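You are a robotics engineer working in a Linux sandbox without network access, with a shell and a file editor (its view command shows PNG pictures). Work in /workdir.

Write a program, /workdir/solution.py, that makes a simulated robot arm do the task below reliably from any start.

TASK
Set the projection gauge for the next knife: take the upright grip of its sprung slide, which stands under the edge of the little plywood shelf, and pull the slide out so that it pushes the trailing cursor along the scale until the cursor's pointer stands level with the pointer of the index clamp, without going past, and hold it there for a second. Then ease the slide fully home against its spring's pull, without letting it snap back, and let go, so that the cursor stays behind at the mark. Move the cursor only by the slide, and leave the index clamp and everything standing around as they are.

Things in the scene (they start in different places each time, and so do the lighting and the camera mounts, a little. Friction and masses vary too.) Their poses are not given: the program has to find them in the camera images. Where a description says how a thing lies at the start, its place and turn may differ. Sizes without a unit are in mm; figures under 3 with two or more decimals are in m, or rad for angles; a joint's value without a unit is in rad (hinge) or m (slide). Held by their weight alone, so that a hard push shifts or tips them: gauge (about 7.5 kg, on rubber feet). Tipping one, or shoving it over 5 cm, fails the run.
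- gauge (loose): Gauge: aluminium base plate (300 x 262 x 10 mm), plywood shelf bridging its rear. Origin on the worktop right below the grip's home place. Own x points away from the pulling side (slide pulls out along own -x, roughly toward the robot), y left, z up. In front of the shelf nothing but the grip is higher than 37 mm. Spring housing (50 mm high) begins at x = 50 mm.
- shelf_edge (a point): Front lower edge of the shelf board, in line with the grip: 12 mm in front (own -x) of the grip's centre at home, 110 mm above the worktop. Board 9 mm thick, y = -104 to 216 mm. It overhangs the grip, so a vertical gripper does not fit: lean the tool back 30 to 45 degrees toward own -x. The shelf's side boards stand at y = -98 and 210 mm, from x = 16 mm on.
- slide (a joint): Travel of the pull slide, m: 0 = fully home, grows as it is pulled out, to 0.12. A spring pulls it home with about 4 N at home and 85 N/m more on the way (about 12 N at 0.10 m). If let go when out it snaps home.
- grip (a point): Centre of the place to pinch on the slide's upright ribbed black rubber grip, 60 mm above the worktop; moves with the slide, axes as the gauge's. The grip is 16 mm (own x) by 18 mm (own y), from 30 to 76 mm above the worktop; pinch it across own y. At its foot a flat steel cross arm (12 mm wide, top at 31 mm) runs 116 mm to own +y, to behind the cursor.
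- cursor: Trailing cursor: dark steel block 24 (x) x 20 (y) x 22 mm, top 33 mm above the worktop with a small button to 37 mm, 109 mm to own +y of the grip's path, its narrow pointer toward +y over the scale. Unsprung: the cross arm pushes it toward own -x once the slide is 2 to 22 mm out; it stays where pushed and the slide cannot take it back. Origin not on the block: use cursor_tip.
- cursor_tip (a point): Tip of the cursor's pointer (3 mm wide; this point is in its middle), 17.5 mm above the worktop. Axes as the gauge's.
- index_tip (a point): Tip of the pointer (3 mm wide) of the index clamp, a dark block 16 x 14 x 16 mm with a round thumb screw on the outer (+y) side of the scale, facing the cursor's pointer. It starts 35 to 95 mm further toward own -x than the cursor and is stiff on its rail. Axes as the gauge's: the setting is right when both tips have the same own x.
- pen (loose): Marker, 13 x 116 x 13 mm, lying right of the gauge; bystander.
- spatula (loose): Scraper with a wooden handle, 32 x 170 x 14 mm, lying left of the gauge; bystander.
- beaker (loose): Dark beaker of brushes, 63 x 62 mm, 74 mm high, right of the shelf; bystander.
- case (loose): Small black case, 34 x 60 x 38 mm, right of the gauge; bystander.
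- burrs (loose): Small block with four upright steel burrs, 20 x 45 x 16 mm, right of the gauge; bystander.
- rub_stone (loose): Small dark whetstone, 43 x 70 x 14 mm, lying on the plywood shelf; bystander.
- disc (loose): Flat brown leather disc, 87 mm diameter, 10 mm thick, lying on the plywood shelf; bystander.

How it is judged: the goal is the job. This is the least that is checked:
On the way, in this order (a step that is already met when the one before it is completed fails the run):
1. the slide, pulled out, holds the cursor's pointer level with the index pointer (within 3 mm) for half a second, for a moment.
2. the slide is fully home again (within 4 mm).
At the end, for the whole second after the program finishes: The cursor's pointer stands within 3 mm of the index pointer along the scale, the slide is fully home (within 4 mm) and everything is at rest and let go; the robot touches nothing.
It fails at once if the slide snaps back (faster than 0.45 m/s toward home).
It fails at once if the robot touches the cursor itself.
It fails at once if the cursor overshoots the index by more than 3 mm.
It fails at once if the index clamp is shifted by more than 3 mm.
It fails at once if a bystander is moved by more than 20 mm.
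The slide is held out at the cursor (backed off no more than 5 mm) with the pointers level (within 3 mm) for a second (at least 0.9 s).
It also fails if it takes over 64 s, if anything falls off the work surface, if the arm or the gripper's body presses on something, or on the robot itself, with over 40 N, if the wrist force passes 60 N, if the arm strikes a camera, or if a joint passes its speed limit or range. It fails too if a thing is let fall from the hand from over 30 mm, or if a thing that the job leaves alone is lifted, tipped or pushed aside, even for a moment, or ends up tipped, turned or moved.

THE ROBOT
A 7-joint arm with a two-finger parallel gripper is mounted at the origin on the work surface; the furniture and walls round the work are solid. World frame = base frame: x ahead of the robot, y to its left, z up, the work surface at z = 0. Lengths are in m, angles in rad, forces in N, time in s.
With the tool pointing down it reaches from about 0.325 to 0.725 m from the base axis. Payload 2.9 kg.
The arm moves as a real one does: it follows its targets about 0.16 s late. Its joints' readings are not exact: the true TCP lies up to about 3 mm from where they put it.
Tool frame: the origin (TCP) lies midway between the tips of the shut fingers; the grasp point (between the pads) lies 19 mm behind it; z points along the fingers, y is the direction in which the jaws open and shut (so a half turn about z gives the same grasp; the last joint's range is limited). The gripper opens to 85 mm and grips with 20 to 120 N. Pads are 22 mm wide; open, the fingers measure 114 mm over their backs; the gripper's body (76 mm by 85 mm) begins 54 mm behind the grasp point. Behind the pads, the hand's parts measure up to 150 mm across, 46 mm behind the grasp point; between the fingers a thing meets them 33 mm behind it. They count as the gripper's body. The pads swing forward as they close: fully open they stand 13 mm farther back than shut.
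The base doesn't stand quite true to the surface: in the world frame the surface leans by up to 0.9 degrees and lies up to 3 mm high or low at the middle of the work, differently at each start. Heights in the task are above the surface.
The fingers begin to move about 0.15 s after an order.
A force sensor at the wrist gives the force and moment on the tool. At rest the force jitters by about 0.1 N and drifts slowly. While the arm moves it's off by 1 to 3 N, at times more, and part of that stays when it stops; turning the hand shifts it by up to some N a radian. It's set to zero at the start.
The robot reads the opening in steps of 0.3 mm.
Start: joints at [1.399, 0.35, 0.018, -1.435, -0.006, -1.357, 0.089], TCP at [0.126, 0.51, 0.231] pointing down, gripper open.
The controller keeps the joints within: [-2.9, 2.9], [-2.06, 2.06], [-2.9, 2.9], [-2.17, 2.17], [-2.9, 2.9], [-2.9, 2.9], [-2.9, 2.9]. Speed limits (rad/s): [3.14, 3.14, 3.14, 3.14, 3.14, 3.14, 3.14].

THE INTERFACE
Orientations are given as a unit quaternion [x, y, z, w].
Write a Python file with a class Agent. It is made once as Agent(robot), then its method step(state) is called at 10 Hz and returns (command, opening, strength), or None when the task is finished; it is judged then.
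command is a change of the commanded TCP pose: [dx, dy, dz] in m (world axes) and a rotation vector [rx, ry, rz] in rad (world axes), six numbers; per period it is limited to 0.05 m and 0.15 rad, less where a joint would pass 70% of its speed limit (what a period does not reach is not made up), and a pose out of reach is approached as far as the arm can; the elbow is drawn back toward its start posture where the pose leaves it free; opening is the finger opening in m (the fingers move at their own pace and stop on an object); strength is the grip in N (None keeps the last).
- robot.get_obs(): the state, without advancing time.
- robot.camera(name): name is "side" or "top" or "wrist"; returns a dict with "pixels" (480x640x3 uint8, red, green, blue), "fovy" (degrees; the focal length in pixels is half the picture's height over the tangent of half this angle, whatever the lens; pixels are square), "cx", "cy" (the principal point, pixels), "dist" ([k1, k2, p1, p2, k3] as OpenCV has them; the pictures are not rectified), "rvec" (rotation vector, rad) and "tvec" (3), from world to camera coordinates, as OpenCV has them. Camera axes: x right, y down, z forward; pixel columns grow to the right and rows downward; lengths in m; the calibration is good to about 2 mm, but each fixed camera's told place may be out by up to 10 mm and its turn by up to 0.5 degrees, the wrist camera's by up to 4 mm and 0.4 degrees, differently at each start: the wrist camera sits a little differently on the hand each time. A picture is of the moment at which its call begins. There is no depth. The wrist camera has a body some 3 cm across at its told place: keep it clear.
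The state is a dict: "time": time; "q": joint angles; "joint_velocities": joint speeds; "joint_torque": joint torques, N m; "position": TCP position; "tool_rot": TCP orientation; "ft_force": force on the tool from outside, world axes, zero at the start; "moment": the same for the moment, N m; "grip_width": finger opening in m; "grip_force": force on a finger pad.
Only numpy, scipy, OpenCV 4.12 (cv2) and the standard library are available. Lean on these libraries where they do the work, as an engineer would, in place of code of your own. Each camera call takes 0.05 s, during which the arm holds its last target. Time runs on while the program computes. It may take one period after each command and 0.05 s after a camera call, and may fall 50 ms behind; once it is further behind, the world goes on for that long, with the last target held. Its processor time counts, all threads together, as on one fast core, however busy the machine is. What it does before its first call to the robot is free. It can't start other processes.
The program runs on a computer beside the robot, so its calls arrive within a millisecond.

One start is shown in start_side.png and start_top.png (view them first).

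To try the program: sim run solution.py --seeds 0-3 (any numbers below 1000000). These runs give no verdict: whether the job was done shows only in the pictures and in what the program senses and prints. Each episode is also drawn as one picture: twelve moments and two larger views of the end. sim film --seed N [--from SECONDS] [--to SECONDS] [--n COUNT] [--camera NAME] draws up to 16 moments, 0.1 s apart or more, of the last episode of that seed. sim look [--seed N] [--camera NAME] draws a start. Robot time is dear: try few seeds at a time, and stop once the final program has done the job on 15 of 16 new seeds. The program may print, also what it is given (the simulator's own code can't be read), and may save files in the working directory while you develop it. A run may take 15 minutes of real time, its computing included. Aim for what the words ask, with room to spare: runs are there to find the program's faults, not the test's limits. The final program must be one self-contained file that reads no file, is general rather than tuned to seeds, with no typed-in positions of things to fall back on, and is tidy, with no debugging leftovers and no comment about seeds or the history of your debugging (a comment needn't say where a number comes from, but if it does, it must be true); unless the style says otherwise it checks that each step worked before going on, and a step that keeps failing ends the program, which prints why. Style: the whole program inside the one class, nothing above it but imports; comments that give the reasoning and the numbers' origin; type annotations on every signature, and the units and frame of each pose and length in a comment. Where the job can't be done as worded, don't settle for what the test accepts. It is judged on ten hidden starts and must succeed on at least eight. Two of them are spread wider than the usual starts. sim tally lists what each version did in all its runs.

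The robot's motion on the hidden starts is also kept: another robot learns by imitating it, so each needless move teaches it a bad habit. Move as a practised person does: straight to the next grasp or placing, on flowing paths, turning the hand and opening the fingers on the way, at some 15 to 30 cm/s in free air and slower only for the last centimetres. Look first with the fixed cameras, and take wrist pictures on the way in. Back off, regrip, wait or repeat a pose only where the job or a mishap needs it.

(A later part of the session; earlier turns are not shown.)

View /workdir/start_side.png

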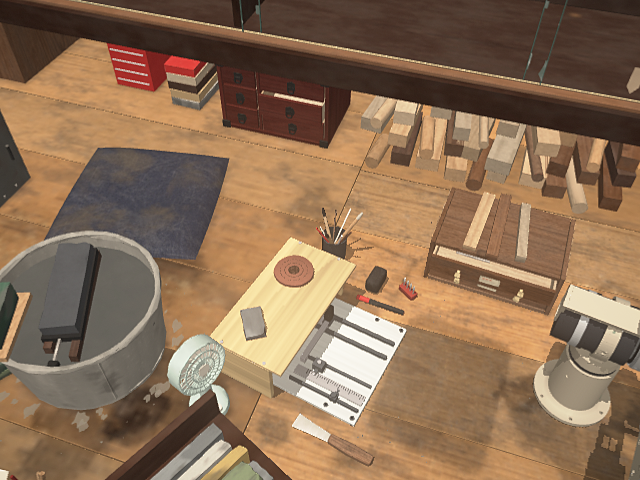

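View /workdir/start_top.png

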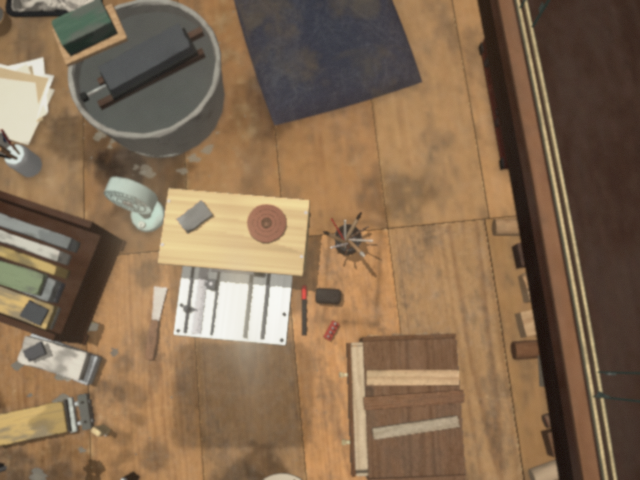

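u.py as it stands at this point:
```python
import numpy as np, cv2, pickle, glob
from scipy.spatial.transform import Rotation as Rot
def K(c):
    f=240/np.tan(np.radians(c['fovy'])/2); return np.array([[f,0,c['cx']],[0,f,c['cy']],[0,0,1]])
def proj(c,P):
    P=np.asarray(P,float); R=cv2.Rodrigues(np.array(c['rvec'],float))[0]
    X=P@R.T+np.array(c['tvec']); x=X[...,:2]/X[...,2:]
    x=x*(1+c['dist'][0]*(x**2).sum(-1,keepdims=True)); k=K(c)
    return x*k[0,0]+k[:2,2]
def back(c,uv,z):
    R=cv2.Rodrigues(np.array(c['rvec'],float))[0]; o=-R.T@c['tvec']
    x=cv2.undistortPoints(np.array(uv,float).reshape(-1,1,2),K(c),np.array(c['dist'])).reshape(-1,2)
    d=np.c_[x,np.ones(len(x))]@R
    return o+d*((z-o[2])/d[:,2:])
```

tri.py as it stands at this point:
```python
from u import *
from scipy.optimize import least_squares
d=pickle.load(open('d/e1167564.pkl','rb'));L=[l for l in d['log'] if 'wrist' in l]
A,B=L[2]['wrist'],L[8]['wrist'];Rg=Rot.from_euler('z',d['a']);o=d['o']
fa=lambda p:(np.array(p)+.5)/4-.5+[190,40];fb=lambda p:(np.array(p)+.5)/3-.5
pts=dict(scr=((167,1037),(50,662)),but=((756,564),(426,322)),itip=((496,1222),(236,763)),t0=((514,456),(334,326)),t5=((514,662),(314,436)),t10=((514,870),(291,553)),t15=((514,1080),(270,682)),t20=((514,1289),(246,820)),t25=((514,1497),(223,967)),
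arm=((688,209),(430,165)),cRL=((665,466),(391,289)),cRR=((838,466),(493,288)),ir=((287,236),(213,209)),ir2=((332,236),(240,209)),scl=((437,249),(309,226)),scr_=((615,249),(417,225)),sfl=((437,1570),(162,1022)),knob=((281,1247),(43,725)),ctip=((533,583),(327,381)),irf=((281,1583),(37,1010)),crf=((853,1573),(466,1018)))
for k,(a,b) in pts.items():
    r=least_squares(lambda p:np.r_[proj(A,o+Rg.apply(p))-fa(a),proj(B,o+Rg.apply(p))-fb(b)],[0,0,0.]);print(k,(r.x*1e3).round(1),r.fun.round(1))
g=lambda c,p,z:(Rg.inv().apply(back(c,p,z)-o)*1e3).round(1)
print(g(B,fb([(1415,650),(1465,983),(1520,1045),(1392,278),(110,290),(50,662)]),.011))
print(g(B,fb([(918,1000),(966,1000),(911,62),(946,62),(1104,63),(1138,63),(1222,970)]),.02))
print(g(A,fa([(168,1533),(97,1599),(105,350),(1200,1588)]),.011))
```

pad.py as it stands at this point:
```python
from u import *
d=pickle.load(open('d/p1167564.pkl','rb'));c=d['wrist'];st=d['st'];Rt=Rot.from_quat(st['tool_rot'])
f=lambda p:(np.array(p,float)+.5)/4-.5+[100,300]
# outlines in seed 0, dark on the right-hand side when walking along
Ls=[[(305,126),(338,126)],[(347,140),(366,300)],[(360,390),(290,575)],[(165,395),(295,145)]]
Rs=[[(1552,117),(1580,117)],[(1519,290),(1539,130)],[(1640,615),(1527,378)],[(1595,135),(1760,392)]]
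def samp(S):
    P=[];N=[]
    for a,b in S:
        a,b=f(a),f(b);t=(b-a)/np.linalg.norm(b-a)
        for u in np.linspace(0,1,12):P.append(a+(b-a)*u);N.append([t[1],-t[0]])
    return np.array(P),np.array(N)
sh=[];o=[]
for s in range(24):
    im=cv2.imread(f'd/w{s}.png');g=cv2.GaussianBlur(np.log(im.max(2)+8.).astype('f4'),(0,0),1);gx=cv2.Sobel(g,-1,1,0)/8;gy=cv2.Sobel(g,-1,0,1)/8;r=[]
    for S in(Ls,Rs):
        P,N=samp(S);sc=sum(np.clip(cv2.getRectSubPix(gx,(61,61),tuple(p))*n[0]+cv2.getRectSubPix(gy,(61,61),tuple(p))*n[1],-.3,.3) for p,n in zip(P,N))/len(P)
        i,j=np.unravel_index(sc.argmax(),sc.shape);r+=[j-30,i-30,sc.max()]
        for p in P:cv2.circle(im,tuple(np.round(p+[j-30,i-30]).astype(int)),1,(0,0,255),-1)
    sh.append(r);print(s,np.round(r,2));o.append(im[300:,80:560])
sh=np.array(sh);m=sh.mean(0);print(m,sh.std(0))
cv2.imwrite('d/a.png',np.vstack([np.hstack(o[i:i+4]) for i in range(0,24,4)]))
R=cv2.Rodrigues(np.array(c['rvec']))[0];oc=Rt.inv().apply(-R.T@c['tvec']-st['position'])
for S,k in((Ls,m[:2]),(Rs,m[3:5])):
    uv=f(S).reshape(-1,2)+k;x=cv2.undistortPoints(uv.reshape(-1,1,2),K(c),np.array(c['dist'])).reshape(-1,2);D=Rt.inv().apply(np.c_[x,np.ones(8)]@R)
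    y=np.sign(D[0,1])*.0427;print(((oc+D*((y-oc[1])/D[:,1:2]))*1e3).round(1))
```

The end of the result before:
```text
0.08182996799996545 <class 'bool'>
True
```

```bash
cd /workdir; rm vis.txt; cat > solution.py <<'E'
from collections.abc import Generator
from typing import Any

import cv2
import numpy as np
from numpy.typing import ArrayLike
from scipy.interpolate import BSpline
from scipy.optimize import least_squares
from scipy.spatial.transform import RigidTransform, Rotation


class Agent:
    """Pulls the gauge's slide until the cursor stands at the index, then eases it home."""

    Order = tuple[np.ndarray, float, float]
    Steps = Generator[Order, None, None]

    PLATE_FRONT, PLATE_LEFT, PLATE_RIGHT, PLATE_TOP = -0.160, 0.1872, -0.0752, 0.010
    RAIL_FRONT = -0.153
    RAILS = ((-0.020, 0.004, 0.019), (0.020, 0.004, 0.019),
             (0.0985, 0.003, 0.016), (0.1607, 0.003, 0.018))
    SCREWS = ((-0.1502, 0.1775), (-0.0902, 0.1775), (-0.1502, -0.0653), (-0.0902, -0.0653))
    TICKS = -0.020 - 0.025 * np.arange(6)
    SHELF_X, SHELF_UNDER, SHELF_TOP = -0.012, 0.110, 0.119
    POINTER_Z = 0.0175
    STEP, METAL, LINE = range(3)

    def __init__(self, robot: Any) -> None:
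        self.robot = robot
        self.state: dict = {}
        self.script = self._job()

    def step(self, state: dict) -> Order | None:
        self.state = state
        try:
            return next(self.script, None)
        except RuntimeError as reason:
            print(f"Stopped: {reason}")
            return None

    # ------------------------------------------------------------------ cameras

    def _picture(self, name: str) -> dict:
        """Take a picture: RGB pixels, lens ("K", "dist") and told "view" (world to camera)."""
        told = self.robot.camera(name)
        focal = told["pixels"].shape[0] / 2 / np.tan(np.radians(told["fovy"]) / 2)
        return {
            "pixels": told["pixels"].astype(np.float32),
            "K": np.array([[focal, 0, told["cx"]], [0, focal, told["cy"]], [0, 0, 1]]),
            "dist": np.array(told["dist"], float),
            "view": self._pose(told["tvec"], told["rvec"]),
        }

    @staticmethod
    def _pose(position: ArrayLike, turn: ArrayLike = (0, 0, 0)) -> RigidTransform:
        """Pose from a position (m) and a rotation vector (rad), both in the parent frame."""
        return RigidTransform.from_components(np.array(position, float),
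                                              Rotation.from_rotvec(np.array(turn, float)))

    def _hand(self) -> RigidTransform:
        """Tool pose as the joints read it (world)."""
        return self._pose(self.state["position"],
                          Rotation.from_quat(self.state["tool_rot"]).as_rotvec())

    @staticmethod
    def _project(picture: dict, points: np.ndarray, nudge: ArrayLike = (0,) * 6) -> np.ndarray:
        """Pixels of points (m, camera frame), first turned and shifted by `nudge` (rad, m)."""
        nudge = np.array(nudge, float)
        return cv2.projectPoints(points, nudge[:3], nudge[3:], picture["K"], picture["dist"])[0][:, 0]

    @staticmethod
    def _plan_view(picture: dict, view: RigidTransform, corner: ArrayLike,
                   size: tuple[int, int], pitch: float) -> np.ndarray:
        """Resample a level plane of the frame that `view` takes to the camera's.

        Pixel (row, column) shows the point corner + pitch * (column, row, 0), in m;
        size is (columns, rows).
        """
        axes = view.rotation.as_matrix()
        to_ray = np.column_stack([axes[:, 0] * pitch, axes[:, 1] * pitch, view.apply(corner)])
        maps = cv2.initUndistortRectifyMap(picture["K"], picture["dist"], np.linalg.inv(to_ray),
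                                           np.eye(3), size, cv2.CV_32FC1)
        return cv2.remap(picture["pixels"], *maps, cv2.INTER_LINEAR)

    @staticmethod
    def _log(level: np.ndarray) -> np.ndarray:
        """Log brightness, so an edge counts alike in light and shade; the 10 quiets noise in black."""
        return np.log(level + 10)

    def _match_plate(self, picture: dict, guess: RigidTransform, span: float, yaws: np.ndarray,
                     pitch: float) -> RigidTransform:
        """Rough gauge pose (world) from the white plate and its dark rails.

        Searches `span` (m) each way round `guess` (world) and the `yaws` (rad) from it,
        on a grid of `pitch` (m).
        """
        middle = np.array([-0.100, 0.056, 0.0])  # of the plate's open part; m, gauge frame
        half = round(0.175 / pitch)  # the template holds that part at any yaw
        reach = half + round(span / pitch)
        corner = middle + [-reach * pitch, -reach * pitch, self.PLATE_TOP]
        plan = self._plan_view(picture, picture["view"] * guess, corner, (2 * reach + 1,) * 2, pitch)
        white = np.minimum(plan[..., 0], plan[..., 2])  # high on bare metal, low on wood
        u, v = np.meshgrid(*[np.arange(-half, half + 1, dtype=np.float32) * pitch] * 2)
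        found = []
        for yaw in yaws:
            x = middle[0] + np.cos(yaw) * u + np.sin(yaw) * v
            y = middle[1] - np.sin(yaw) * u + np.cos(yaw) * v
            bright = (x > self.PLATE_FRONT) & (y > self.PLATE_RIGHT) & (y < self.PLATE_LEFT)
            for rail_y, half_width, _ in self.RAILS:
                bright &= (abs(y - rail_y) > half_width + 0.001) | (x < self.RAIL_FRONT)
            # The plate in front of the shelf, with a rim of worktop 20 mm wide.
            used = ((x > self.PLATE_FRONT - 0.02) & (x < -0.04)
                    & (y > self.PLATE_RIGHT - 0.02) & (y < self.PLATE_LEFT + 0.02))
            template = ((bright - bright[used].mean()) * used).astype(np.float32)
            _, score, _, at = cv2.minMaxLoc(cv2.matchTemplate(white, template, cv2.TM_CCORR))
            found.append((score, yaw, at))
        _, yaw, at = max(found)
        shift = np.append((np.array(at) + half - reach) * pitch, 0)
        return guess * self._pose(middle + shift, (0, 0, yaw)) * self._pose(-middle)

    @staticmethod
    def _marks(lines: list[tuple]) -> np.ndarray:
        """Sample lines (start, end, count, kind) into rows of point (m), direction, kind.

        Seen from the camera, an edge runs with its dark (or wooden) side on the right.
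        """
        return np.vstack([
            np.column_stack([np.linspace(start, end, count),
                             np.tile(np.subtract(end, start), (count, 1)), np.full(count, kind)])
            for start, end, count, kind in lines])

    def _find_marks(self, picture: dict, view: RigidTransform, marks: np.ndarray,
                    reach: float) -> tuple[np.ndarray, np.ndarray, np.ndarray]:
        """Look for each mark up to `reach` pixels across its line.

        Returns the pixels found, the lines' normals in the picture and which marks were seen.
        """
        expected = self._project(picture, view.apply(marks[:, :3]))
        along = self._project(picture, view.apply(marks[:, :3] + 0.01 * marks[:, 3:6])) - expected
        normal = along[:, ::-1] * [1, -1] / np.linalg.norm(along, axis=1, keepdims=True)
        offsets = np.arange(-reach - 2, reach + 2.1, 0.25)  # 2 px spare for the filters below
        grid = (expected[:, None] + offsets[:, None] * normal[:, None]).astype(np.float32)
        rgb = cv2.remap(picture["pixels"], grid, None, cv2.INTER_LINEAR)
        grey = self._log(rgb.mean(2))
        blue = self._log(rgb[..., 2]) - self._log(rgb[..., 0])
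        kind = marks[:, 6:]
        level = np.where(kind == self.METAL, blue, grey)
        response = np.where(kind == self.LINE,
                            np.minimum(grey[:, 16:], grey[:, :-16]) - grey[:, 8:-8],
                            level[:, 11:-5] - level[:, 5:-11])
        offsets = offsets[8:-8]
        peak, best = response.max(1), offsets[response.argmax(1)]
        # The centroid of the peak's upper part gives a fraction of a pixel.
        weight = (response - 0.6 * peak[:, None]).clip(1e-9) * (abs(offsets - best[:, None]) < 1.6)
        offset = (weight * offsets).sum(1) / weight.sum(1)
        seen = (peak > 0.07) & (abs(best) < reach)
        return expected + offset[:, None] * normal, normal, seen

    def _fit(self, picture: dict, view: RigidTransform, marks: np.ndarray,
             reaches: tuple[float, ...], doubt: tuple[float, float]) -> tuple[RigidTransform, float]:
        """Refine `view` (the marks' frame to camera) so the marks lie on the picture's edges.

        One round per search reach (pixels); `doubt` is how far off the view may be (rad, m).
        Returns the view and the share of marks that then lie within 1.5 pixels.
        """
        points = view.apply(marks[:, :3])
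        inside = (abs(self._project(picture, points) - [320, 240]) < [310, 230]).all(1)
        inside &= np.hypot(points[:, 0], points[:, 1]) < points[:, 2]  # the lens model folds beyond
        marks, points = marks[inside], points[inside]
        if len(marks) < 30:
            return view, 0.0
        scale, nudge = np.repeat(doubt, 3), np.zeros(6)
        for reach in reaches:
            pixels, normal, seen = self._find_marks(
                picture, self._pose(nudge[3:], nudge[:3]) * view, marks, reach)

            def misfit(trial: np.ndarray) -> np.ndarray:
                across = ((self._project(picture, points, trial) - pixels) * normal).sum(1)
                return np.append(across[seen], trial / scale)

            # A robust loss, because shadows offer false edges.
            fit = least_squares(misfit, nudge, loss="cauchy", f_scale=reach / 4, x_scale=scale,
                                max_nfev=6)
            nudge = fit.x
        return self._pose(nudge[3:], nudge[:3]) * view, (abs(fit.fun[:-6]) < 1.5).sum() / len(marks)

    def _calibrate_wrist(self) -> RigidTransform:
        """Find the wrist camera's true place on the hand (tool to camera) from the open pads."""
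        picture = self._picture("wrist")
        y = self.state["grip_width"] / 2
        # Outline of one black pad as the camera sees it (m, tool frame, fully open).
        outline = [((0.0095, y, -0.0163), (0.0095, y + 0.002, -0.0163)),
                   ((-0.006, y, -0.014), (0.0075, y, -0.014)),
                   ((-0.011, y, -0.040), (-0.011, y, -0.019)),
                   ((0.011, y + 0.0008, -0.024), (0.011, y + 0.0008, -0.050))]
        mirror = np.array([1, -1, 1])
        lines = [(a, b, 10, self.STEP) for a, b in outline]
        lines += [(b * mirror, a * mirror, 10, self.STEP) for a, b in outline]
        mount, share = self._fit(picture, picture["view"] * self._hand(), self._marks(lines),
                                 (24, 10, 4, 2.5), (0.002, 0.003))
        if share < 0.5:
            raise RuntimeError("the wrist camera does not show the finger pads")
        return mount

    def _gauge_marks(self, eye: np.ndarray) -> np.ndarray:
        """Marks on the gauge's fixed parts for a camera at `eye`; all m, gauge frame."""
        top, front, left, right = self.PLATE_TOP, self.PLATE_FRONT, self.PLATE_LEFT, self.PLATE_RIGHT
        rim = [(0.01, left, top), (front, left, top), (front, right, top), (0.01, right, top)]
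        lines = [(a, b, 20, self.METAL) for a, b in zip(rim, rim[1:])]
        shelf = self.SHELF_UNDER + 0.001 if eye[0] < self.SHELF_X else self.SHELF_TOP - 0.001
        lines.append(((self.SHELF_X, -0.04, shelf), (self.SHELF_X, 0.16, shelf), 24, self.METAL))
        for y, half_width, height in self.RAILS:
            for side in (1, -1):
                # A rail's outline is its foot on the near side and its top on the far side.
                edge = y + side * half_width
                z = top if side * (eye[1] - edge) > 0 else height
                ends = [(self.RAIL_FRONT + 0.004, edge, z), (-0.01, edge, z)]
                lines.append((*ends[::side], 14, self.STEP))
        lines += [((x, 0.133, 0.012), (x, 0.135, 0.012), 4, self.LINE) for x in self.TICKS]
        ring = [0.005 * np.array([np.cos(a), -np.sin(a), 0]) for a in np.arange(9) * np.pi / 4]
        for x, y in self.SCREWS:
            lines += [((x, y, 0.011) + a, (x, y, 0.011) + b, 1, self.STEP)
                      for a, b in zip(ring, ring[1:])]
        return self._marks(lines)

    def _behind_fingers(self, points: np.ndarray) -> np.ndarray:
        """Which points (m, tool frame) the fingers hide from the wrist camera."""
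        eye = self.mount.inv().translation
        # Where each sight line crosses the pads' upper face, 11 mm from the tool's axis.
        crossing = eye + (points - eye) * ((0.011 - eye[0]) / np.minimum(points[:, :1] - eye[0], -1e-6))
        return (crossing[:, 2] < 0) & (abs(crossing[:, 1]) > self.state["grip_width"] / 2 - 0.005)

    def _wrist_picture(self) -> dict:
        """A wrist picture whose view (world to camera) uses the calibrated mount."""
        return self._picture("wrist") | {"view": self.mount * self._hand().inv()}

    def _fit_gauge(self, picture: dict, guess: RigidTransform) -> tuple[RigidTransform, float]:
        """Gauge pose (world) from a wrist picture and a guess good to 3 mm; share of marks found."""
        view = picture["view"] * guess
        marks = self._gauge_marks(view.inv().translation)
        marks = marks[~self._behind_fingers((self.mount.inv() * view).apply(marks[:, :3]))]
        view, share = self._fit(picture, view, marks, (10, 5, 2.5), (0.01, 0.005))
        return picture["view"].inv() * view, share

    def _locate(self, picture: dict, gauge: RigidTransform, edges: list[tuple],
                low: float, high: float) -> tuple[float, float]:
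        """Slide a part's outline along the scale; return its x (m, gauge frame) and a 0..1 score.

        Each edge is (x from the part's middle, y from, y to, z, +1 if brighter toward +x), in m.
        """
        pitch, gap = 0.0001, 5  # brightness is compared 0.5 mm each side of the edge
        count = round((high - low) / pitch)
        score = np.zeros(count)
        for x, y_from, y_to, z, sign in edges:
            strip = self._plan_view(picture, picture["view"] * gauge, (low + x - gap * pitch, y_from, z),
                                    (count + 2 * gap, round((y_to - y_from) / pitch)), pitch)
            grey = self._log(strip[::4].mean(2))
            # The response saturates, so that several faint true edges outvote one strong shadow.
            score += np.tanh(sign * (grey[:, 2 * gap:] - grey[:, :-2 * gap]) / 0.35).mean(0) / len(edges)
        near = slice(max(score.argmax() - 10, 0), score.argmax() + 11)
        weight = (score[near] - 0.7 * score.max()).clip(1e-9)
        return low + pitch * np.average(np.arange(count)[near], weights=weight), score.max()

    def _locate_index(self, picture: dict, gauge: RigidTransform) -> tuple[float, float]:
        """The index pointer's x (m, gauge frame) and score, from the pointer and its 8 mm root."""
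        edges = [(side * half, y_from, y_to, self.POINTER_Z, side) for side in (1, -1)
                 for half, y_from, y_to in ((0.0015, 0.1395, 0.145), (0.004, 0.147, 0.152))]
        return self._locate(picture, gauge, edges, -0.148, -0.040)

    def _locate_cursor(self, picture: dict, gauge: RigidTransform) -> tuple[float, float]:
        """The cursor pointer's x (m, gauge frame) and score, from its root and the bright button."""
        edges = [(side * 0.004, 0.122, 0.126, self.POINTER_Z, side) for side in (1, -1)]
        edges += [(side * 0.0042, 0.1075, 0.1105, 0.0365, -side) for side in (1, -1)]
        return self._locate(picture, gauge, edges, -0.148, -0.010)

    # ------------------------------------------------------------------ motion

    def _job(self) -> Steps:
        yield
E
cat > off.py <<'E'
from u import *
import time,solution
from solution import Agent
class Rb:
    def camera(s,n):return s.l[n]
rb=Rb();A=Agent(rb)
def show(G):return (G.translation*1e3).round(1),G.rotation.as_rotvec(degrees=True).round(2)
if __name__=='__main__':
  d=pickle.load(open('d/e1167564.pkl','rb'));L=[l for l in d['log'] if 'wrist' in l]
  A.state=L[0]['st'];ds=[]
  for s in range(24):
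    rb.l=dict(wrist=dict(L[0]['wrist'],pixels=cv2.imread(f'd/w{s}.png')[...,::-1]))
    t=time.process_time();p=A._picture('wrist');m0=p['view']*A._hand()
    f=A._fit;A._fit=lambda *a:(lambda r:(print(round(r[1],2),end=' '),r)[1])(f(*a))
    m=A._calibrate_wrist();del A._fit
    e=(m.inv().translation-m0.inv().translation)*1e3;ds.append(e);print(e.round(1),np.linalg.norm(e).round(1),(m.inv()*m0).rotation.as_rotvec(degrees=True).round(2),round(time.process_time()-t,3))
  print(np.mean(ds,0),np.std(ds,0))
  rb.l=L[0];A.mount=A._calibrate_wrist();t=time.process_time()
  G0=A._match_plate(A._picture('top'),A._pose([.6,-.08,0]),.25,np.radians(np.arange(-40,41,2)),.004);print(show(G0),time.process_time()-t)
  for l in L[1:]:
    rb.l=l;A.state=l['st'];p=A._wrist_picture();t=time.process_time()
    G=A._match_plate(p,G0,.03,np.radians([-2,0,2]),.002);t1=time.process_time();G1,sh=A._fit_gauge(p,G);t2=time.process_time()
    print(show(G),show(G1),round(sh,2),np.round(A._locate_index(p,G1),4),np.round(A._locate_cursor(p,G1),4),np.round([t1-t,t2-t1,time.process_time()-t2],3))
E
OMP_NUM_THREADS=1 python3 off.py
```

```text
Traceback (most recent call last):
  File "/workdir/off.py", line 15, in <module>
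    m=A._calibrate_wrist();del A._fit
  File "/workdir/solution.py", line 199, in _calibrate_wrist
    mount, share = self._fit(picture, picture["view"] * self._hand(), self._marks(lines),
                   ~~~~~~~~~^^^^^^^^^^^^^^^^^^^^^^^^^^^^^^^^^^^^^^^^^^^^^^^^^^^^^^^^^^^^^
  File "/workdir/off.py", line 14, in <lambda>
    f=A._fit;A._fit=lambda *a:(lambda r:(print(round(r[1],2),end=' '),r)[1])(f(*a))
                                                                             ~^^^^
  File "/workdir/solution.py", line 167, in _fit
    inside = (abs(self._project(picture, points) - [320, 240]) < [310, 230]).all(1)
                  ~~~~~~~~~~~~~^^^^^^^^^^^^^^^^^
  File "/workdir/solution.py", line 69, in _project
    return cv2.projectPoints(points, nudge[:3], nudge[3:], picture["K"], picture["dist"])[0][:, 0]
           ~~~~~~~~~~~~~~~~~^^^^^^^^^^^^^^^^^^^^^^^^^^^^^^^^^^^^^^^^^^^^^^^^^^^^^^^^^^^^^
cv2.error: OpenCV(4.12.0) /io/opencv/modules/calib3d/src/calibration_base.cpp:1490: error: (-215:Assertion failed) npoints >= 0 && (depth == CV_32F || depth == CV_64F) in function 'projectPoints'
```

```bash
cd /workdir; python3 - <<'E'
s=open('solution.py').read()
s=s.replace('''        return cv2.projectPoints(points, nudge[:3], nudge[3:], picture["K"], picture["dist"])[0][:, 0]''','''        return cv2.projectPoints(np.ascontiguousarray(points), nudge[:3], nudge[3:],
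                                 picture["K"], picture["dist"])[0][:, 0]''')
open('solution.py','w').write(s)
E
OMP_NUM_THREADS=1 python3 off.py
```

```text
0.99 [ 1.2 -0.9  0.4] 1.5 [-0.11  0.05  0.36] 0.022
1.0 [ 0.7  3.  -0.2] 3.1 [-0.1   0.04  0.27] 0.019
1.0 [ 2.1 -0.5 -1.2] 2.5 [ 0.09  0.03 -0.19] 0.017
1.0 [-1.2  0.1  0.9] 1.5 [-0.04  0.04  0.11] 0.017
0.99 [-1.6  0.3 -4. ] 4.3 [-0.08  0.03  0.24] 0.018
0.98 [-3.6 -0.8 -2.5] 4.5 [ 0.06  0.03 -0.15] 0.017
1.0 [-0.8 -0.9  2.2] 2.5 [-0.07  0.04  0.23] 0.018
1.0 [-0.8  1.4  0.2] 1.6 [-0.06  0.04  0.18] 0.017
1.0 [0.1 1.4 0.1] 1.4 [ 0.06  0.03 -0.17] 0.018
1.0 [-0.8 -1.4  0.2] 1.6 [0.01 0.02 0.04] 0.017
1.0 [ 1.5  2.8 -2.6] 4.1 [-0.08  0.03  0.18] 0.017
0.99 [ 2.4 -0.6 -2. ] 3.2 [0.18 0.02 0.03] 0.018
1.0 [-2.2  0.5  1.6] 2.8 [-0.    0.04  0.01] 0.017
0.99 [-0.8 -1.1  0.9] 1.7 [0.26 0.03 0.09] 0.018
1.0 [ 0.8 -0.7 -0.2] 1.1 [-0.05  0.05  0.14] 0.019
0.95 [-1.6  3.8  1.7] 4.4 [-0.    0.02  0.  ] 0.018
0.96 [-0.6  0.9  0. ] 1.1 [ 0.05  0.92 -0.08] 0.018
0.99 [-3.2  0.7  1.6] 3.6 [ 0.07  0.02 -0.15] 0.018
0.99 [ 1.3 -0.5  2. ] 2.4 [ 0.02  0.04 -0.03] 0.018
1.0 [ 0.2  2.1 -0.8] 2.2 [ 0.06  0.03 -0.2 ] 0.017
0.99 [-1.2  0.1  0.7] 1.4 [-0.03  0.05  0.09] 0.016
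1.0 [-2.1  0.3  0.1] 2.2 [0.09 0.02 0.  ] 0.016
1.0 [ 0.6 -0.2 -2. ] 2.1 [-0.02  0.03  0.11] 0.016
0.99 [-0.1 -0.3  2.5] 2.5 [ 0.04  0.03 -0.08] 0.017
[-0.39989837  0.39143879 -0.02014967] [1.53750444 1.35735215 1.64341348]
(array([ 612.7, -157.4,    0. ]), array([  0.,   0., -16.])) 0.020493019999999973
(array([ 605. , -155.2,    0. ]), array([  0.,   0., -16.])) (array([ 6.058e+02, -1.551e+02, -1.000e-01]), array([  1.38,   0.17, -16.27])) 0.94 [-0.1115  0.9503] [-0.0365  0.8947] [0.008 0.015 0.012]
(array([ 604.4, -157.1,    0. ]), array([  0.,   0., -16.])) (array([ 606. , -157.1,   -0. ]), array([  1.23,   0.21, -16.36])) 0.94 [-0.1117  0.9143] [-0.0366  0.9044] [0.008 0.016 0.012]
(array([ 606.4, -157.7,    0. ]), array([  0.,   0., -16.])) (array([ 6.070e+02, -1.575e+02, -3.000e-01]), array([  1.29,   0.48, -16.32])) 0.94 [-0.0949  0.2227] [-0.0367  0.7637] [0.008 0.016 0.012]
(array([ 606.4, -157.7,    0. ]), array([  0.,   0., -16.])) (array([ 608.9, -158.5,    1.8]), array([  1.06,  -0.37, -16.22])) 0.9 [-0.1124  0.6326] [-0.037   0.7234] [0.008 0.014 0.012]
(array([ 608.3, -158.2,    0. ]), array([  0.,   0., -16.])) (array([ 608.8, -158.5,    1.5]), array([  1.22,  -0.19, -16.25])) 0.91 [-0.1123  0.7208] [-0.0371  0.4396] [0.007 0.013 0.011]
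(array([ 641. , -167.6,    0. ]), array([  0.,   0., -16.])) (array([ 631.3, -164.6,   -1.1]), array([  1.76,   1.96, -16.29])) 0.57 [-0.0538  0.0842] [-0.0626  0.5232] [0.007 0.012 0.012]
(array([ 621.8, -162.1,    0. ]), array([  0.,   0., -16.])) (array([ 6.166e+02, -1.610e+02, -4.000e-01]), array([  1.8 ,   0.17, -16.26])) 0.67 [-0.1211  0.6496] [-0.1432  0.4813] [0.007 0.013 0.011]
(array([ 608.8, -156.3,    0. ]), array([  0.,   0., -16.])) (array([ 611.1, -158.4,    4. ]), array([  1.36,  -0.4 , -15.97])) 0.91 [-0.1126  0.5948] [-0.0373  0.643 ] [0.007 0.015 0.012]
```

```bash
cd /workdir; python3 - <<'E'
s=open('solution.py').read()
s=s.replace('''                return np.append(across[seen], trial / scale)

            # A robust loss, because shadows offer false edges.
            fit = least_squares(misfit, nudge, loss="cauchy", f_scale=reach / 4, x_scale=scale,
                                max_nfev=6)
            nudge = fit.x
        return self._pose(nudge[3:], nudge[:3]) * view, (abs(fit.fun[:-6]) < 1.5).sum() / len(marks)
''','''                # Large misfits level off, because shadows offer false edges.
                return np.append(np.tanh(across[seen] / (0.6 * reach)) * 0.6 * reach, trial / scale)

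            fit = least_squares(misfit, nudge, x_scale=scale, max_nfev=6)
            nudge = fit.x
        return self._pose(nudge[3:], nudge[:3]) * view, (abs(fit.fun[:-6]) < 1).sum() / len(marks)
''').replace("within 1.5 pixels","within about a pixel").replace("(0.002, 0.003))","(0.001, 0.003))")
open('solution.py','w').write(s)
E
OMP_NUM_THREADS=1 python3 off.py | cut -c1-230| sed -n '1,3p;15,40p'
cat > dev1.txt <<'E'

import pickle
Base=Agent
class Agent(Base):
    def tp(s,p,lean):
        return s.G*RigidTransform.from_components(np.array(p,float),Rotation.from_euler('y',-np.radians(lean))*Rotation.from_euler('x',np.pi))
    def cmd(s,P,w):
        c=np.r_[P.translation-s.T.translation,(P.rotation*s.T.rotation.inv()).as_rotvec()];s.T=P
        s.log.append((s.state,P.as_matrix(),s.tag));return c,w,40
    def go(s,P,T,w,wait=4):
        p0=s.T;n=int(T*10)
        for i in range(1,n+1):
            u=i/n;u=u*u*(3-2*u)
            yield s.cmd(RigidTransform.from_components(p0.translation*(1-u)+P.translation*u,Rotation.from_rotvec((P.rotation*p0.rotation.inv()).as_rotvec()*u)*p0.rotation),w)
        for i in range(wait):yield s.cmd(P,w)
    def _job(s):
        s.log=[];s.tag='';s.T=s._hand();s.mount=s._calibrate_wrist()
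        s.G=s._match_plate(s._picture('top'),s._pose([.6,-.08,0]),.25,np.radians(np.arange(-40,41,2)),.004)
        yield from s.go(s.tp([-.11,.15,.17],30),3,.085)
        p=s._wrist_picture();s.G,sh=s._fit_gauge(p,s._match_plate(p,s.G,.03,np.radians([-2,0,2]),.002));print(s.G.translation,s.G.rotation.as_rotvec(),sh,s._locate_index(p,s.G),s._locate_cursor(p,s.G))
        yield from s.go(s.tp([-.07,.04,.07],30),1.5,.04)
        p=s._wrist_picture();s.G,sh=s._fit_gauge(p,s.G);print(s.G.translation,s.G.rotation.as_rotvec(),sh)
        for lean,z,w in((30,.044,.018),(30,.052,.018),(30,.044,.04),(25,.044,.018),(35,.046,.018)):
            s.tag='';yield from s.go(s.tp([-.014,.04,z],lean),1.2,w)
            f0=s.state['ft_force'];x=-.014;s.tag='t'
            while x<.035 and np.linalg.norm(s.state['ft_force']-f0)<3:
                x+=.001;yield s.cmd(s.tp([x,.04,z],lean),w)
            print(lean,z,w,'cmd',round(x,4),'at',s.G.inv().apply(s.state['position']).round(4),s.G.rotation.inv().apply(s.state['ft_force']-f0).round(1),(s.state['moment']).round(2))
            yield from s.go(s.tp([-.014,.04,z],lean),.5,w,0)
        yield from s.go(s.tp([-.02,0,.05],30),1,.018)
        s.tag='r'
        yield from s.go(s.tp([-.18,0,.05],30),4,.018)
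        yield from s.go(s.tp([-.02,0,.05],30),4,.018)
        pickle.dump((s.log,s.G.as_matrix()),open('d/touch.pkl','wb'))
E
cat solution.py dev1.txt > dev1.py; sim run dev1.py --seeds 1; python3 -c "
from u import *
L,G=pickle.load(open('d/touch.pkl','rb'));Gi=np.linalg.inv(G)
for i,(st,P,t) in enumerate(L):
  if t=='r' and i%2==0:
    print(((Gi@P)[:3,3]*1e3).round(1),((Gi@np.r_[st['position'],1])[:3]*1e3).round(1),(Rot.from_quat(st['tool_rot'])*Rot.from_matrix(P[:3,:3]).inv()).as_rotvec(degrees=True).round(1),st['q'].round(2),st['ft_force'].round(1))
"
```

```text
0.94 [ 1.3 -1.1  0.5] 1.8 [-0.06  0.01  0.09] 0.02
0.92 [ 0.8  2.8 -0.2] 3.0 [-0.05  0.01  0.07] 0.018
0.98 [ 2.2 -0.3 -1.2] 2.5 [ 0.06  0.01 -0.06] 0.016
0.99 [ 0.9 -0.8 -0.2] 1.2 [-0.03  0.01  0.04] 0.015
0.85 [-1.6  3.8  1.7] 4.4 [-0.01  0.01  0.  ] 0.016
0.92 [1.2 0.8 1.4] 2.0 [ 0.02  0.01 -0.03] 0.016
0.94 [-3.1  0.9  1.6] 3.6 [ 0.05  0.01 -0.06] 0.016
0.94 [ 1.4 -0.4  2.1] 2.5 [ 0.02  0.01 -0.02] 0.016
0.95 [ 0.3  2.2 -0.8] 2.4 [ 0.04  0.01 -0.06] 0.016
0.91 [-1.1 -0.   0.8] 1.3 [-0.02  0.01  0.03] 0.015
0.99 [-2.1  0.1  0.1] 2.1 [ 0.03  0.01 -0.01] 0.015
0.98 [ 0.7 -0.3 -2. ] 2.2 [-0.02  0.01  0.04] 0.014
0.9 [-0.  -0.2  2.5] 2.5 [ 0.03  0.01 -0.04] 0.015
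[-0.265238    0.31437852  0.05034781] [1.56700288 1.40460813 1.67626873]
(array([ 612.7, -157.4,    0. ]), array([  0.,   0., -16.])) 0.01825653599999999
(array([ 605. , -155.2,    0. ]), array([  0.,   0., -16.])) (array([ 6.063e+02, -1.550e+02, -1.000e-01]), array([  1.14,   0.32, -16.04])) 0.92 [-0.1116  0.9465] [-0.0365  0.9028] [0.006 0.014 0.011]
(array([ 604.4, -157.1,    0. ]), array([  0.,   0., -16.])) (array([ 6.066e+02, -1.568e+02,  1.000e-01]), array([  1.13,   0.27, -16.09])) 0.91 [-0.1117  0.911 ] [-0.0366  0.9116] [0.006 0.014 0.013]
(array([ 606.4, -157.7,    0. ]), array([  0.,   0., -16.])) (array([ 6.072e+02, -1.573e+02, -3.000e-01]), array([  1.24,   0.53, -16.05])) 0.9 [-0.0949  0.2235] [-0.0367  0.7628] [0.006 0.014 0.011]
(array([ 606.4, -157.7,    0. ]), array([  0.,   0., -16.])) (array([ 609.2, -158.2,    1.6]), array([  1.01,  -0.2 , -15.97])) 0.91 [-0.1124  0.6331] [-0.037   0.7128] [0.006 0.012 0.011]
(array([ 608.3, -158.2,    0. ]), array([  0.,   0., -16.])) (array([ 608.9, -158.2,    0.9]), array([  1.18,   0.02, -15.98])) 0.92 [-0.1124  0.7212] [-0.0371  0.4339] [0.006 0.012 0.011]
(array([ 641. , -167.6,    0. ]), array([  0.,   0., -16.])) (array([ 6.383e+02, -1.664e+02, -1.000e-01]), array([  1.3 ,   0.52, -15.96])) 0.57 [-0.0601  0.0818] [-0.0685  0.5007] [0.006 0.012 0.012]
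(array([ 621.8, -162.1,    0. ]), array([  0.,   0., -16.])) (array([ 6.167e+02, -1.607e+02, -1.000e-01]), array([  1.52,   0.18, -16.04])) 0.65 [-0.1211  0.661 ] [-0.1432  0.4843] [0.006 0.012 0.011]
(array([ 608.8, -156.3,    0. ]), array([  0.,   0., -16.])) (array([ 611.2, -157.9,    4. ]), array([  1.15,  -0.37, -15.78])) 0.86 [-0.1127  0.6009] [-0.0373  0.6421] [0.006 0.013 0.011]
seed 1: ran (34.5 s)
  peaks (forces smoothed over 0.04 s; joint_speed as a share of its limit): {'wrist_N': 36.52, 'joint_speed': 0.35}
  printed:
    [ 0.5970548  -0.0486764  -0.00086926] [0.01233852 0.01332734 0.1858863 ] 0.9261363636363636 (np.float64(-0.09235666101109297), np.float64(0.8090912997722626)) (np.float64(-0.026987432421949772), np.float64(0.5370489582419395))
    [ 0.59904827 -0.04899348 -0.00266363] [0.01293609 0.01901412 0.18574077] 0.8780487804878049
    30 0.044 0.018 cmd 0.002 at [0.006  0.0397 0.0466] [-3.1  0.2 -0.3] [-0.14  0.62  0.04]
    30 0.052 0.018 cmd 0.002 at [0.0058 0.0397 0.0546] [-4.1 -0.2  1.4] [-0.1   0.62  0.06]
    30 0.044 0.04 cmd -0.008 at [-0.0058  0.0413  0.0458] [-4.1  2.3  1.3] [0.97 0.76 0.63]
    25 0.044 0.018 cmd -0.003 at [0.0001 0.0396 0.0462] [-5.6  0.4  1.8] [-0.05  0.78  0.11]
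    35 0.046 0.018 cmd 0.007 at [0.0111 0.0398 0.0487] [-2.8  0.2  1.3] [-0.09  0.53  0.04]
seed 1 drawn, picture: /workdir/pics/film_4_1.png
1 run
[-20.3   0.   50. ] [-10.7  23.2  52.9] [ 0.9 -0.   1.4] [-0.16  0.43  0.12 -1.93  0.35 -0.32 -0.57] [-9.7 32.1 10.4]
[-22.6   0.   50. ] [-10.8  23.2  52.9] [ 0.8 -0.   1.5] [-0.16  0.43  0.12 -1.93  0.35 -0.32 -0.58] [-9.3 32.5  9.9]
[-26.9   0.   50. ] [-10.8  23.1  52.9] [ 0.7 -0.   1.7] [-0.16  0.43  0.12 -1.93  0.35 -0.32 -0.58] [-9.3 32.3  9.7]
[-33.   0.  50.] [-11.8  23.4  52.9] [ 0.7 -0.1  1.9] [-0.16  0.42  0.12 -1.94  0.36 -0.32 -0.59] [-0.2 28.3  6.8]
[-40.7   0.   50. ] [-17.6  23.1  52.9] [ 0.6 -0.1  1.9] [-0.17  0.41  0.12 -1.95  0.37 -0.32 -0.6 ] [-0.3 31.4  7.8]
[-49.6   0.   50. ] [-25.   22.9  52.9] [ 0.6 -0.1  1.9] [-0.17  0.4   0.12 -1.97  0.38 -0.31 -0.62] [ 1.2 33.7  6.6]
[-59.7   0.   50. ] [-33.5  22.8  53. ] [ 0.6 -0.   2. ] [-0.19  0.39  0.13 -1.99  0.39 -0.31 -0.64] [ 2.2 34.2  6. ]
[-70.6   0.   50. ] [-43.2  22.7  53. ] [ 0.6 -0.   2. ] [-0.2   0.37  0.14 -2.01  0.41 -0.3  -0.66] [ 2.7 34.8  5.5]
[-82.1   0.   50. ] [-53.9  22.6  53. ] [ 0.6 -0.   2. ] [-0.22  0.35  0.15 -2.04  0.43 -0.3  -0.69] [ 3.7 35.4  5.5]
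[-94.   0.  50.] [-65.2  22.4  53. ] [ 0.7 -0.   2.1] [-0.24  0.33  0.15 -2.07  0.45 -0.3  -0.72] [ 4.8 36.3  4.6]
[-106.    0.   50.] [-77.6  17.3  53.2] [ 0.5 -0.1  1.7] [-0.26  0.31  0.16 -2.09  0.48 -0.29 -0.76] [ 6.6 27.8  0.9]
[-117.9    0.    50. ] [-89.1  16.6  53.3] [ 0.5 -0.2  1.6] [-0.27  0.29  0.16 -2.12  0.52 -0.29 -0.81] [ 8.1 25.9 -1. ]
[-129.4    0.    50. ] [-99.8  16.3  53.4] [ 0.5 -0.4  1.6] [-0.28  0.28  0.14 -2.14  0.57 -0.29 -0.87] [ 8.3 28.8 -1.2]
[-140.3    0.    50. ] [-111.6   15.7   53.4] [ 0.6 -0.3  1.6] [-0.25  0.27  0.09 -2.15  0.63 -0.31 -0.95] [ 9.6 29.5 -1.4]
[-150.4    0.    50. ] [-123.3   11.7   53.6] [ 0.4 -0.4  1.2] [-0.2   0.26  0.01 -2.15  0.71 -0.33 -1.03] [11.3 23.2 -3.8]
[-159.3    0.    50. ] [-133.6   11.4   53.7] [ 0.5 -0.4  1.2] [-0.15  0.26 -0.08 -2.16  0.78 -0.35 -1.11] [12.3 23.1 -5.6]
[-167.    0.   50.] [-150.9  -10.    55.5] [-0.5 -0.6 -1.4] [-0.1   0.26 -0.19 -2.16  0.83 -0.36 -1.17] [ 1.  -2.3 -1. ]
[-173.1    0.    50. ] [-155.1   -3.    57. ] [-0.  -0.8 -0.9] [-0.04  0.26 -0.27 -2.16  0.89 -0.38 -1.23] [1.3 1.1 0.2]
[-177.4    0.    50. ] [-162.4   -5.6   57.3] [-0.1 -0.9 -1.2] [ 0.01  0.27 -0.34 -2.16  0.94 -0.4  -1.28] [ 0.  -0.3  0. ]
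[-179.7    0.    50. ] [-169.    -4.    55.4] [-0.3 -0.6 -0.7] [ 0.05  0.28 -0.4  -2.16  0.97 -0.42 -1.32] [ 0.1  0.3 -0.3]
[-180.    0.   50.] [-172.6   -1.5   53.8] [-0.2 -0.5 -0.5] [ 0.08  0.29 -0.43 -2.17  0.99 -0.43 -1.34] [ 0.2 -0.4 -0.2]
[-180.    0.   50.] [-173.5   -0.5   53.3] [-0.1 -0.4 -0.5] [ 0.09  0.29 -0.44 -2.17  1.   -0.43 -1.35] [ 0.1 -0.4  0. ]
[-179.7    0.    50. ] [-173.7   -0.2   53.1] [-0.1 -0.4 -0.5] [ 0.09  0.29 -0.44 -2.17  1.   -0.43 -1.35] [ 0.  -0.2 -0.1]
[-177.4    0.    50. ] [-173.7   -0.    52.9] [-0.1 -0.4 -0.5] [ 0.09  0.29 -0.44 -2.17  1.   -0.43 -1.35] [ 0.3 -0.1  0. ]
[-173.1    0.    50. ] [-174.     0.6   51.6] [ 0.  -0.2 -0.5] [ 0.09  0.29 -0.44 -2.17  1.   -0.43 -1.35] [ 0.1 -0.  -0.1]
[-167.    0.   50.] [-169.8   -0.2   52.2] [ 0.  -0.3 -0.7] [ 0.1   0.3  -0.44 -2.16  1.   -0.43 -1.34] [-0.2  0.3 -0.2]
[-159.3    0.    50. ] [-162.9   -0.3   52.9] [ 0.1 -0.4 -0.7] [ 0.1   0.31 -0.44 -2.15  1.   -0.43 -1.33] [ 0.5 -0.  -0. ]
[-150.4    0.    50. ] [-155.2   -0.    53. ] [ 0.  -0.4 -0.5] [ 0.11  0.32 -0.44 -2.13  1.   -0.43 -1.32] [-0.3 -0.2 -0.3]
[-140.3    0.    50. ] [-1.465e+02 -1.000e-01  5.310e+01] [-0.  -0.4 -0.5] [ 0.11  0.33 -0.43 -2.11  0.99 -0.43 -1.3 ] [ 0.3  0.  -0.2]
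[-129.4    0.    50. ] [-136.6   -0.4   53.1] [-0.1 -0.4 -0.5] [ 0.12  0.35 -0.43 -2.09  0.99 -0.43 -1.28] [-0.2  0.1 -0.4]
[-117.9    0.    50. ] [-125.9   -0.3   53.1] [-0.1 -0.4 -0.5] [ 0.13  0.37 -0.43 -2.07  0.98 -0.43 -1.26] [ 0.3  0.4 -0.2]
[-106.    0.   50.] [-114.6   -0.2   53.1] [-0.1 -0.4 -0.5] [ 0.14  0.39 -0.43 -2.04  0.98 -0.44 -1.23] [ 0.3 -0.   0. ]
[-94.   0.  50.] [-102.9   -0.2   53.1] [-0.1 -0.4 -0.5] [ 0.15  0.41 -0.43 -2.01  0.97 -0.44 -1.21] [-0.1 -0.5  0.5]
[-82.1   0.   50. ] [-90.9  -0.2  53.1] [-0.1 -0.4 -0.5] [ 0.16  0.43 -0.42 -1.98  0.96 -0.44 -1.18] [ 0.  -0.5  0. ]
[-70.6   0.   50. ] [-79.   -0.1  53.1] [-0.1 -0.4 -0.5] [ 0.16  0.45 -0.41 -1.96  0.94 -0.44 -1.15] [0.  0.4 0.1]
[-59.7  -0.   50. ] [-67.2   0.6  53.1] [-0.1 -0.4 -0.4] [ 0.16  0.46 -0.4  -1.93  0.92 -0.44 -1.12] [-0.2 -0.2  0.4]
[-49.6   0.   50. ] [-56.1   2.2  52.9] [ 0.  -0.3 -0.2] [ 0.16  0.47 -0.39 -1.91  0.9  -0.44 -1.09] [-0.2  0.  -0.3]
[-40.7   0.   50. ] [-46.    1.8  52.9] [ 0.  -0.3 -0.3] [ 0.15  0.49 -0.37 -1.89  0.87 -0.44 -1.05] [-0.2 -0.1  0.1]
[-33.   0.  50.] [-36.9   0.4  53. ] [-0.  -0.4 -0.4] [ 0.13  0.49 -0.34 -1.87  0.84 -0.44 -1.02] [-0.1 -0.2 -0. ]
[-26.9   0.   50. ] [-28.4   0.7  53.2] [ 0.2 -0.5 -0.7] [ 0.12  0.5  -0.32 -1.85  0.82 -0.43 -0.98] [-0.  -0.  -0.1]
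[-22.6   0.   50. ] [-22.1   0.3  53.1] [ 0.1 -0.4 -0.6] [ 0.11  0.51 -0.3  -1.84  0.79 -0.43 -0.95] [-0.   0.  -0.3]
[-20.3   0.   50. ] [-18.4   0.   52.7] [ 0.1 -0.3 -0.6] [ 0.1   0.51 -0.28 -1.83  0.76 -0.42 -0.92] [-5.4 -0.1  3.8]
[-20.   0.  50.] [-18.   -1.2  51.3] [-0.1  0.1 -0.4] [ 0.08  0.51 -0.26 -1.83  0.73 -0.42 -0.9 ] [-11.9   1.9   8. ]
[-20.   0.  50.] [-17.5  -1.7  50.5] [-0.1  0.3 -0.4] [ 0.07  0.51 -0.24 -1.83  0.71 -0.42 -0.88] [-23.5   2.4  21.5]
```

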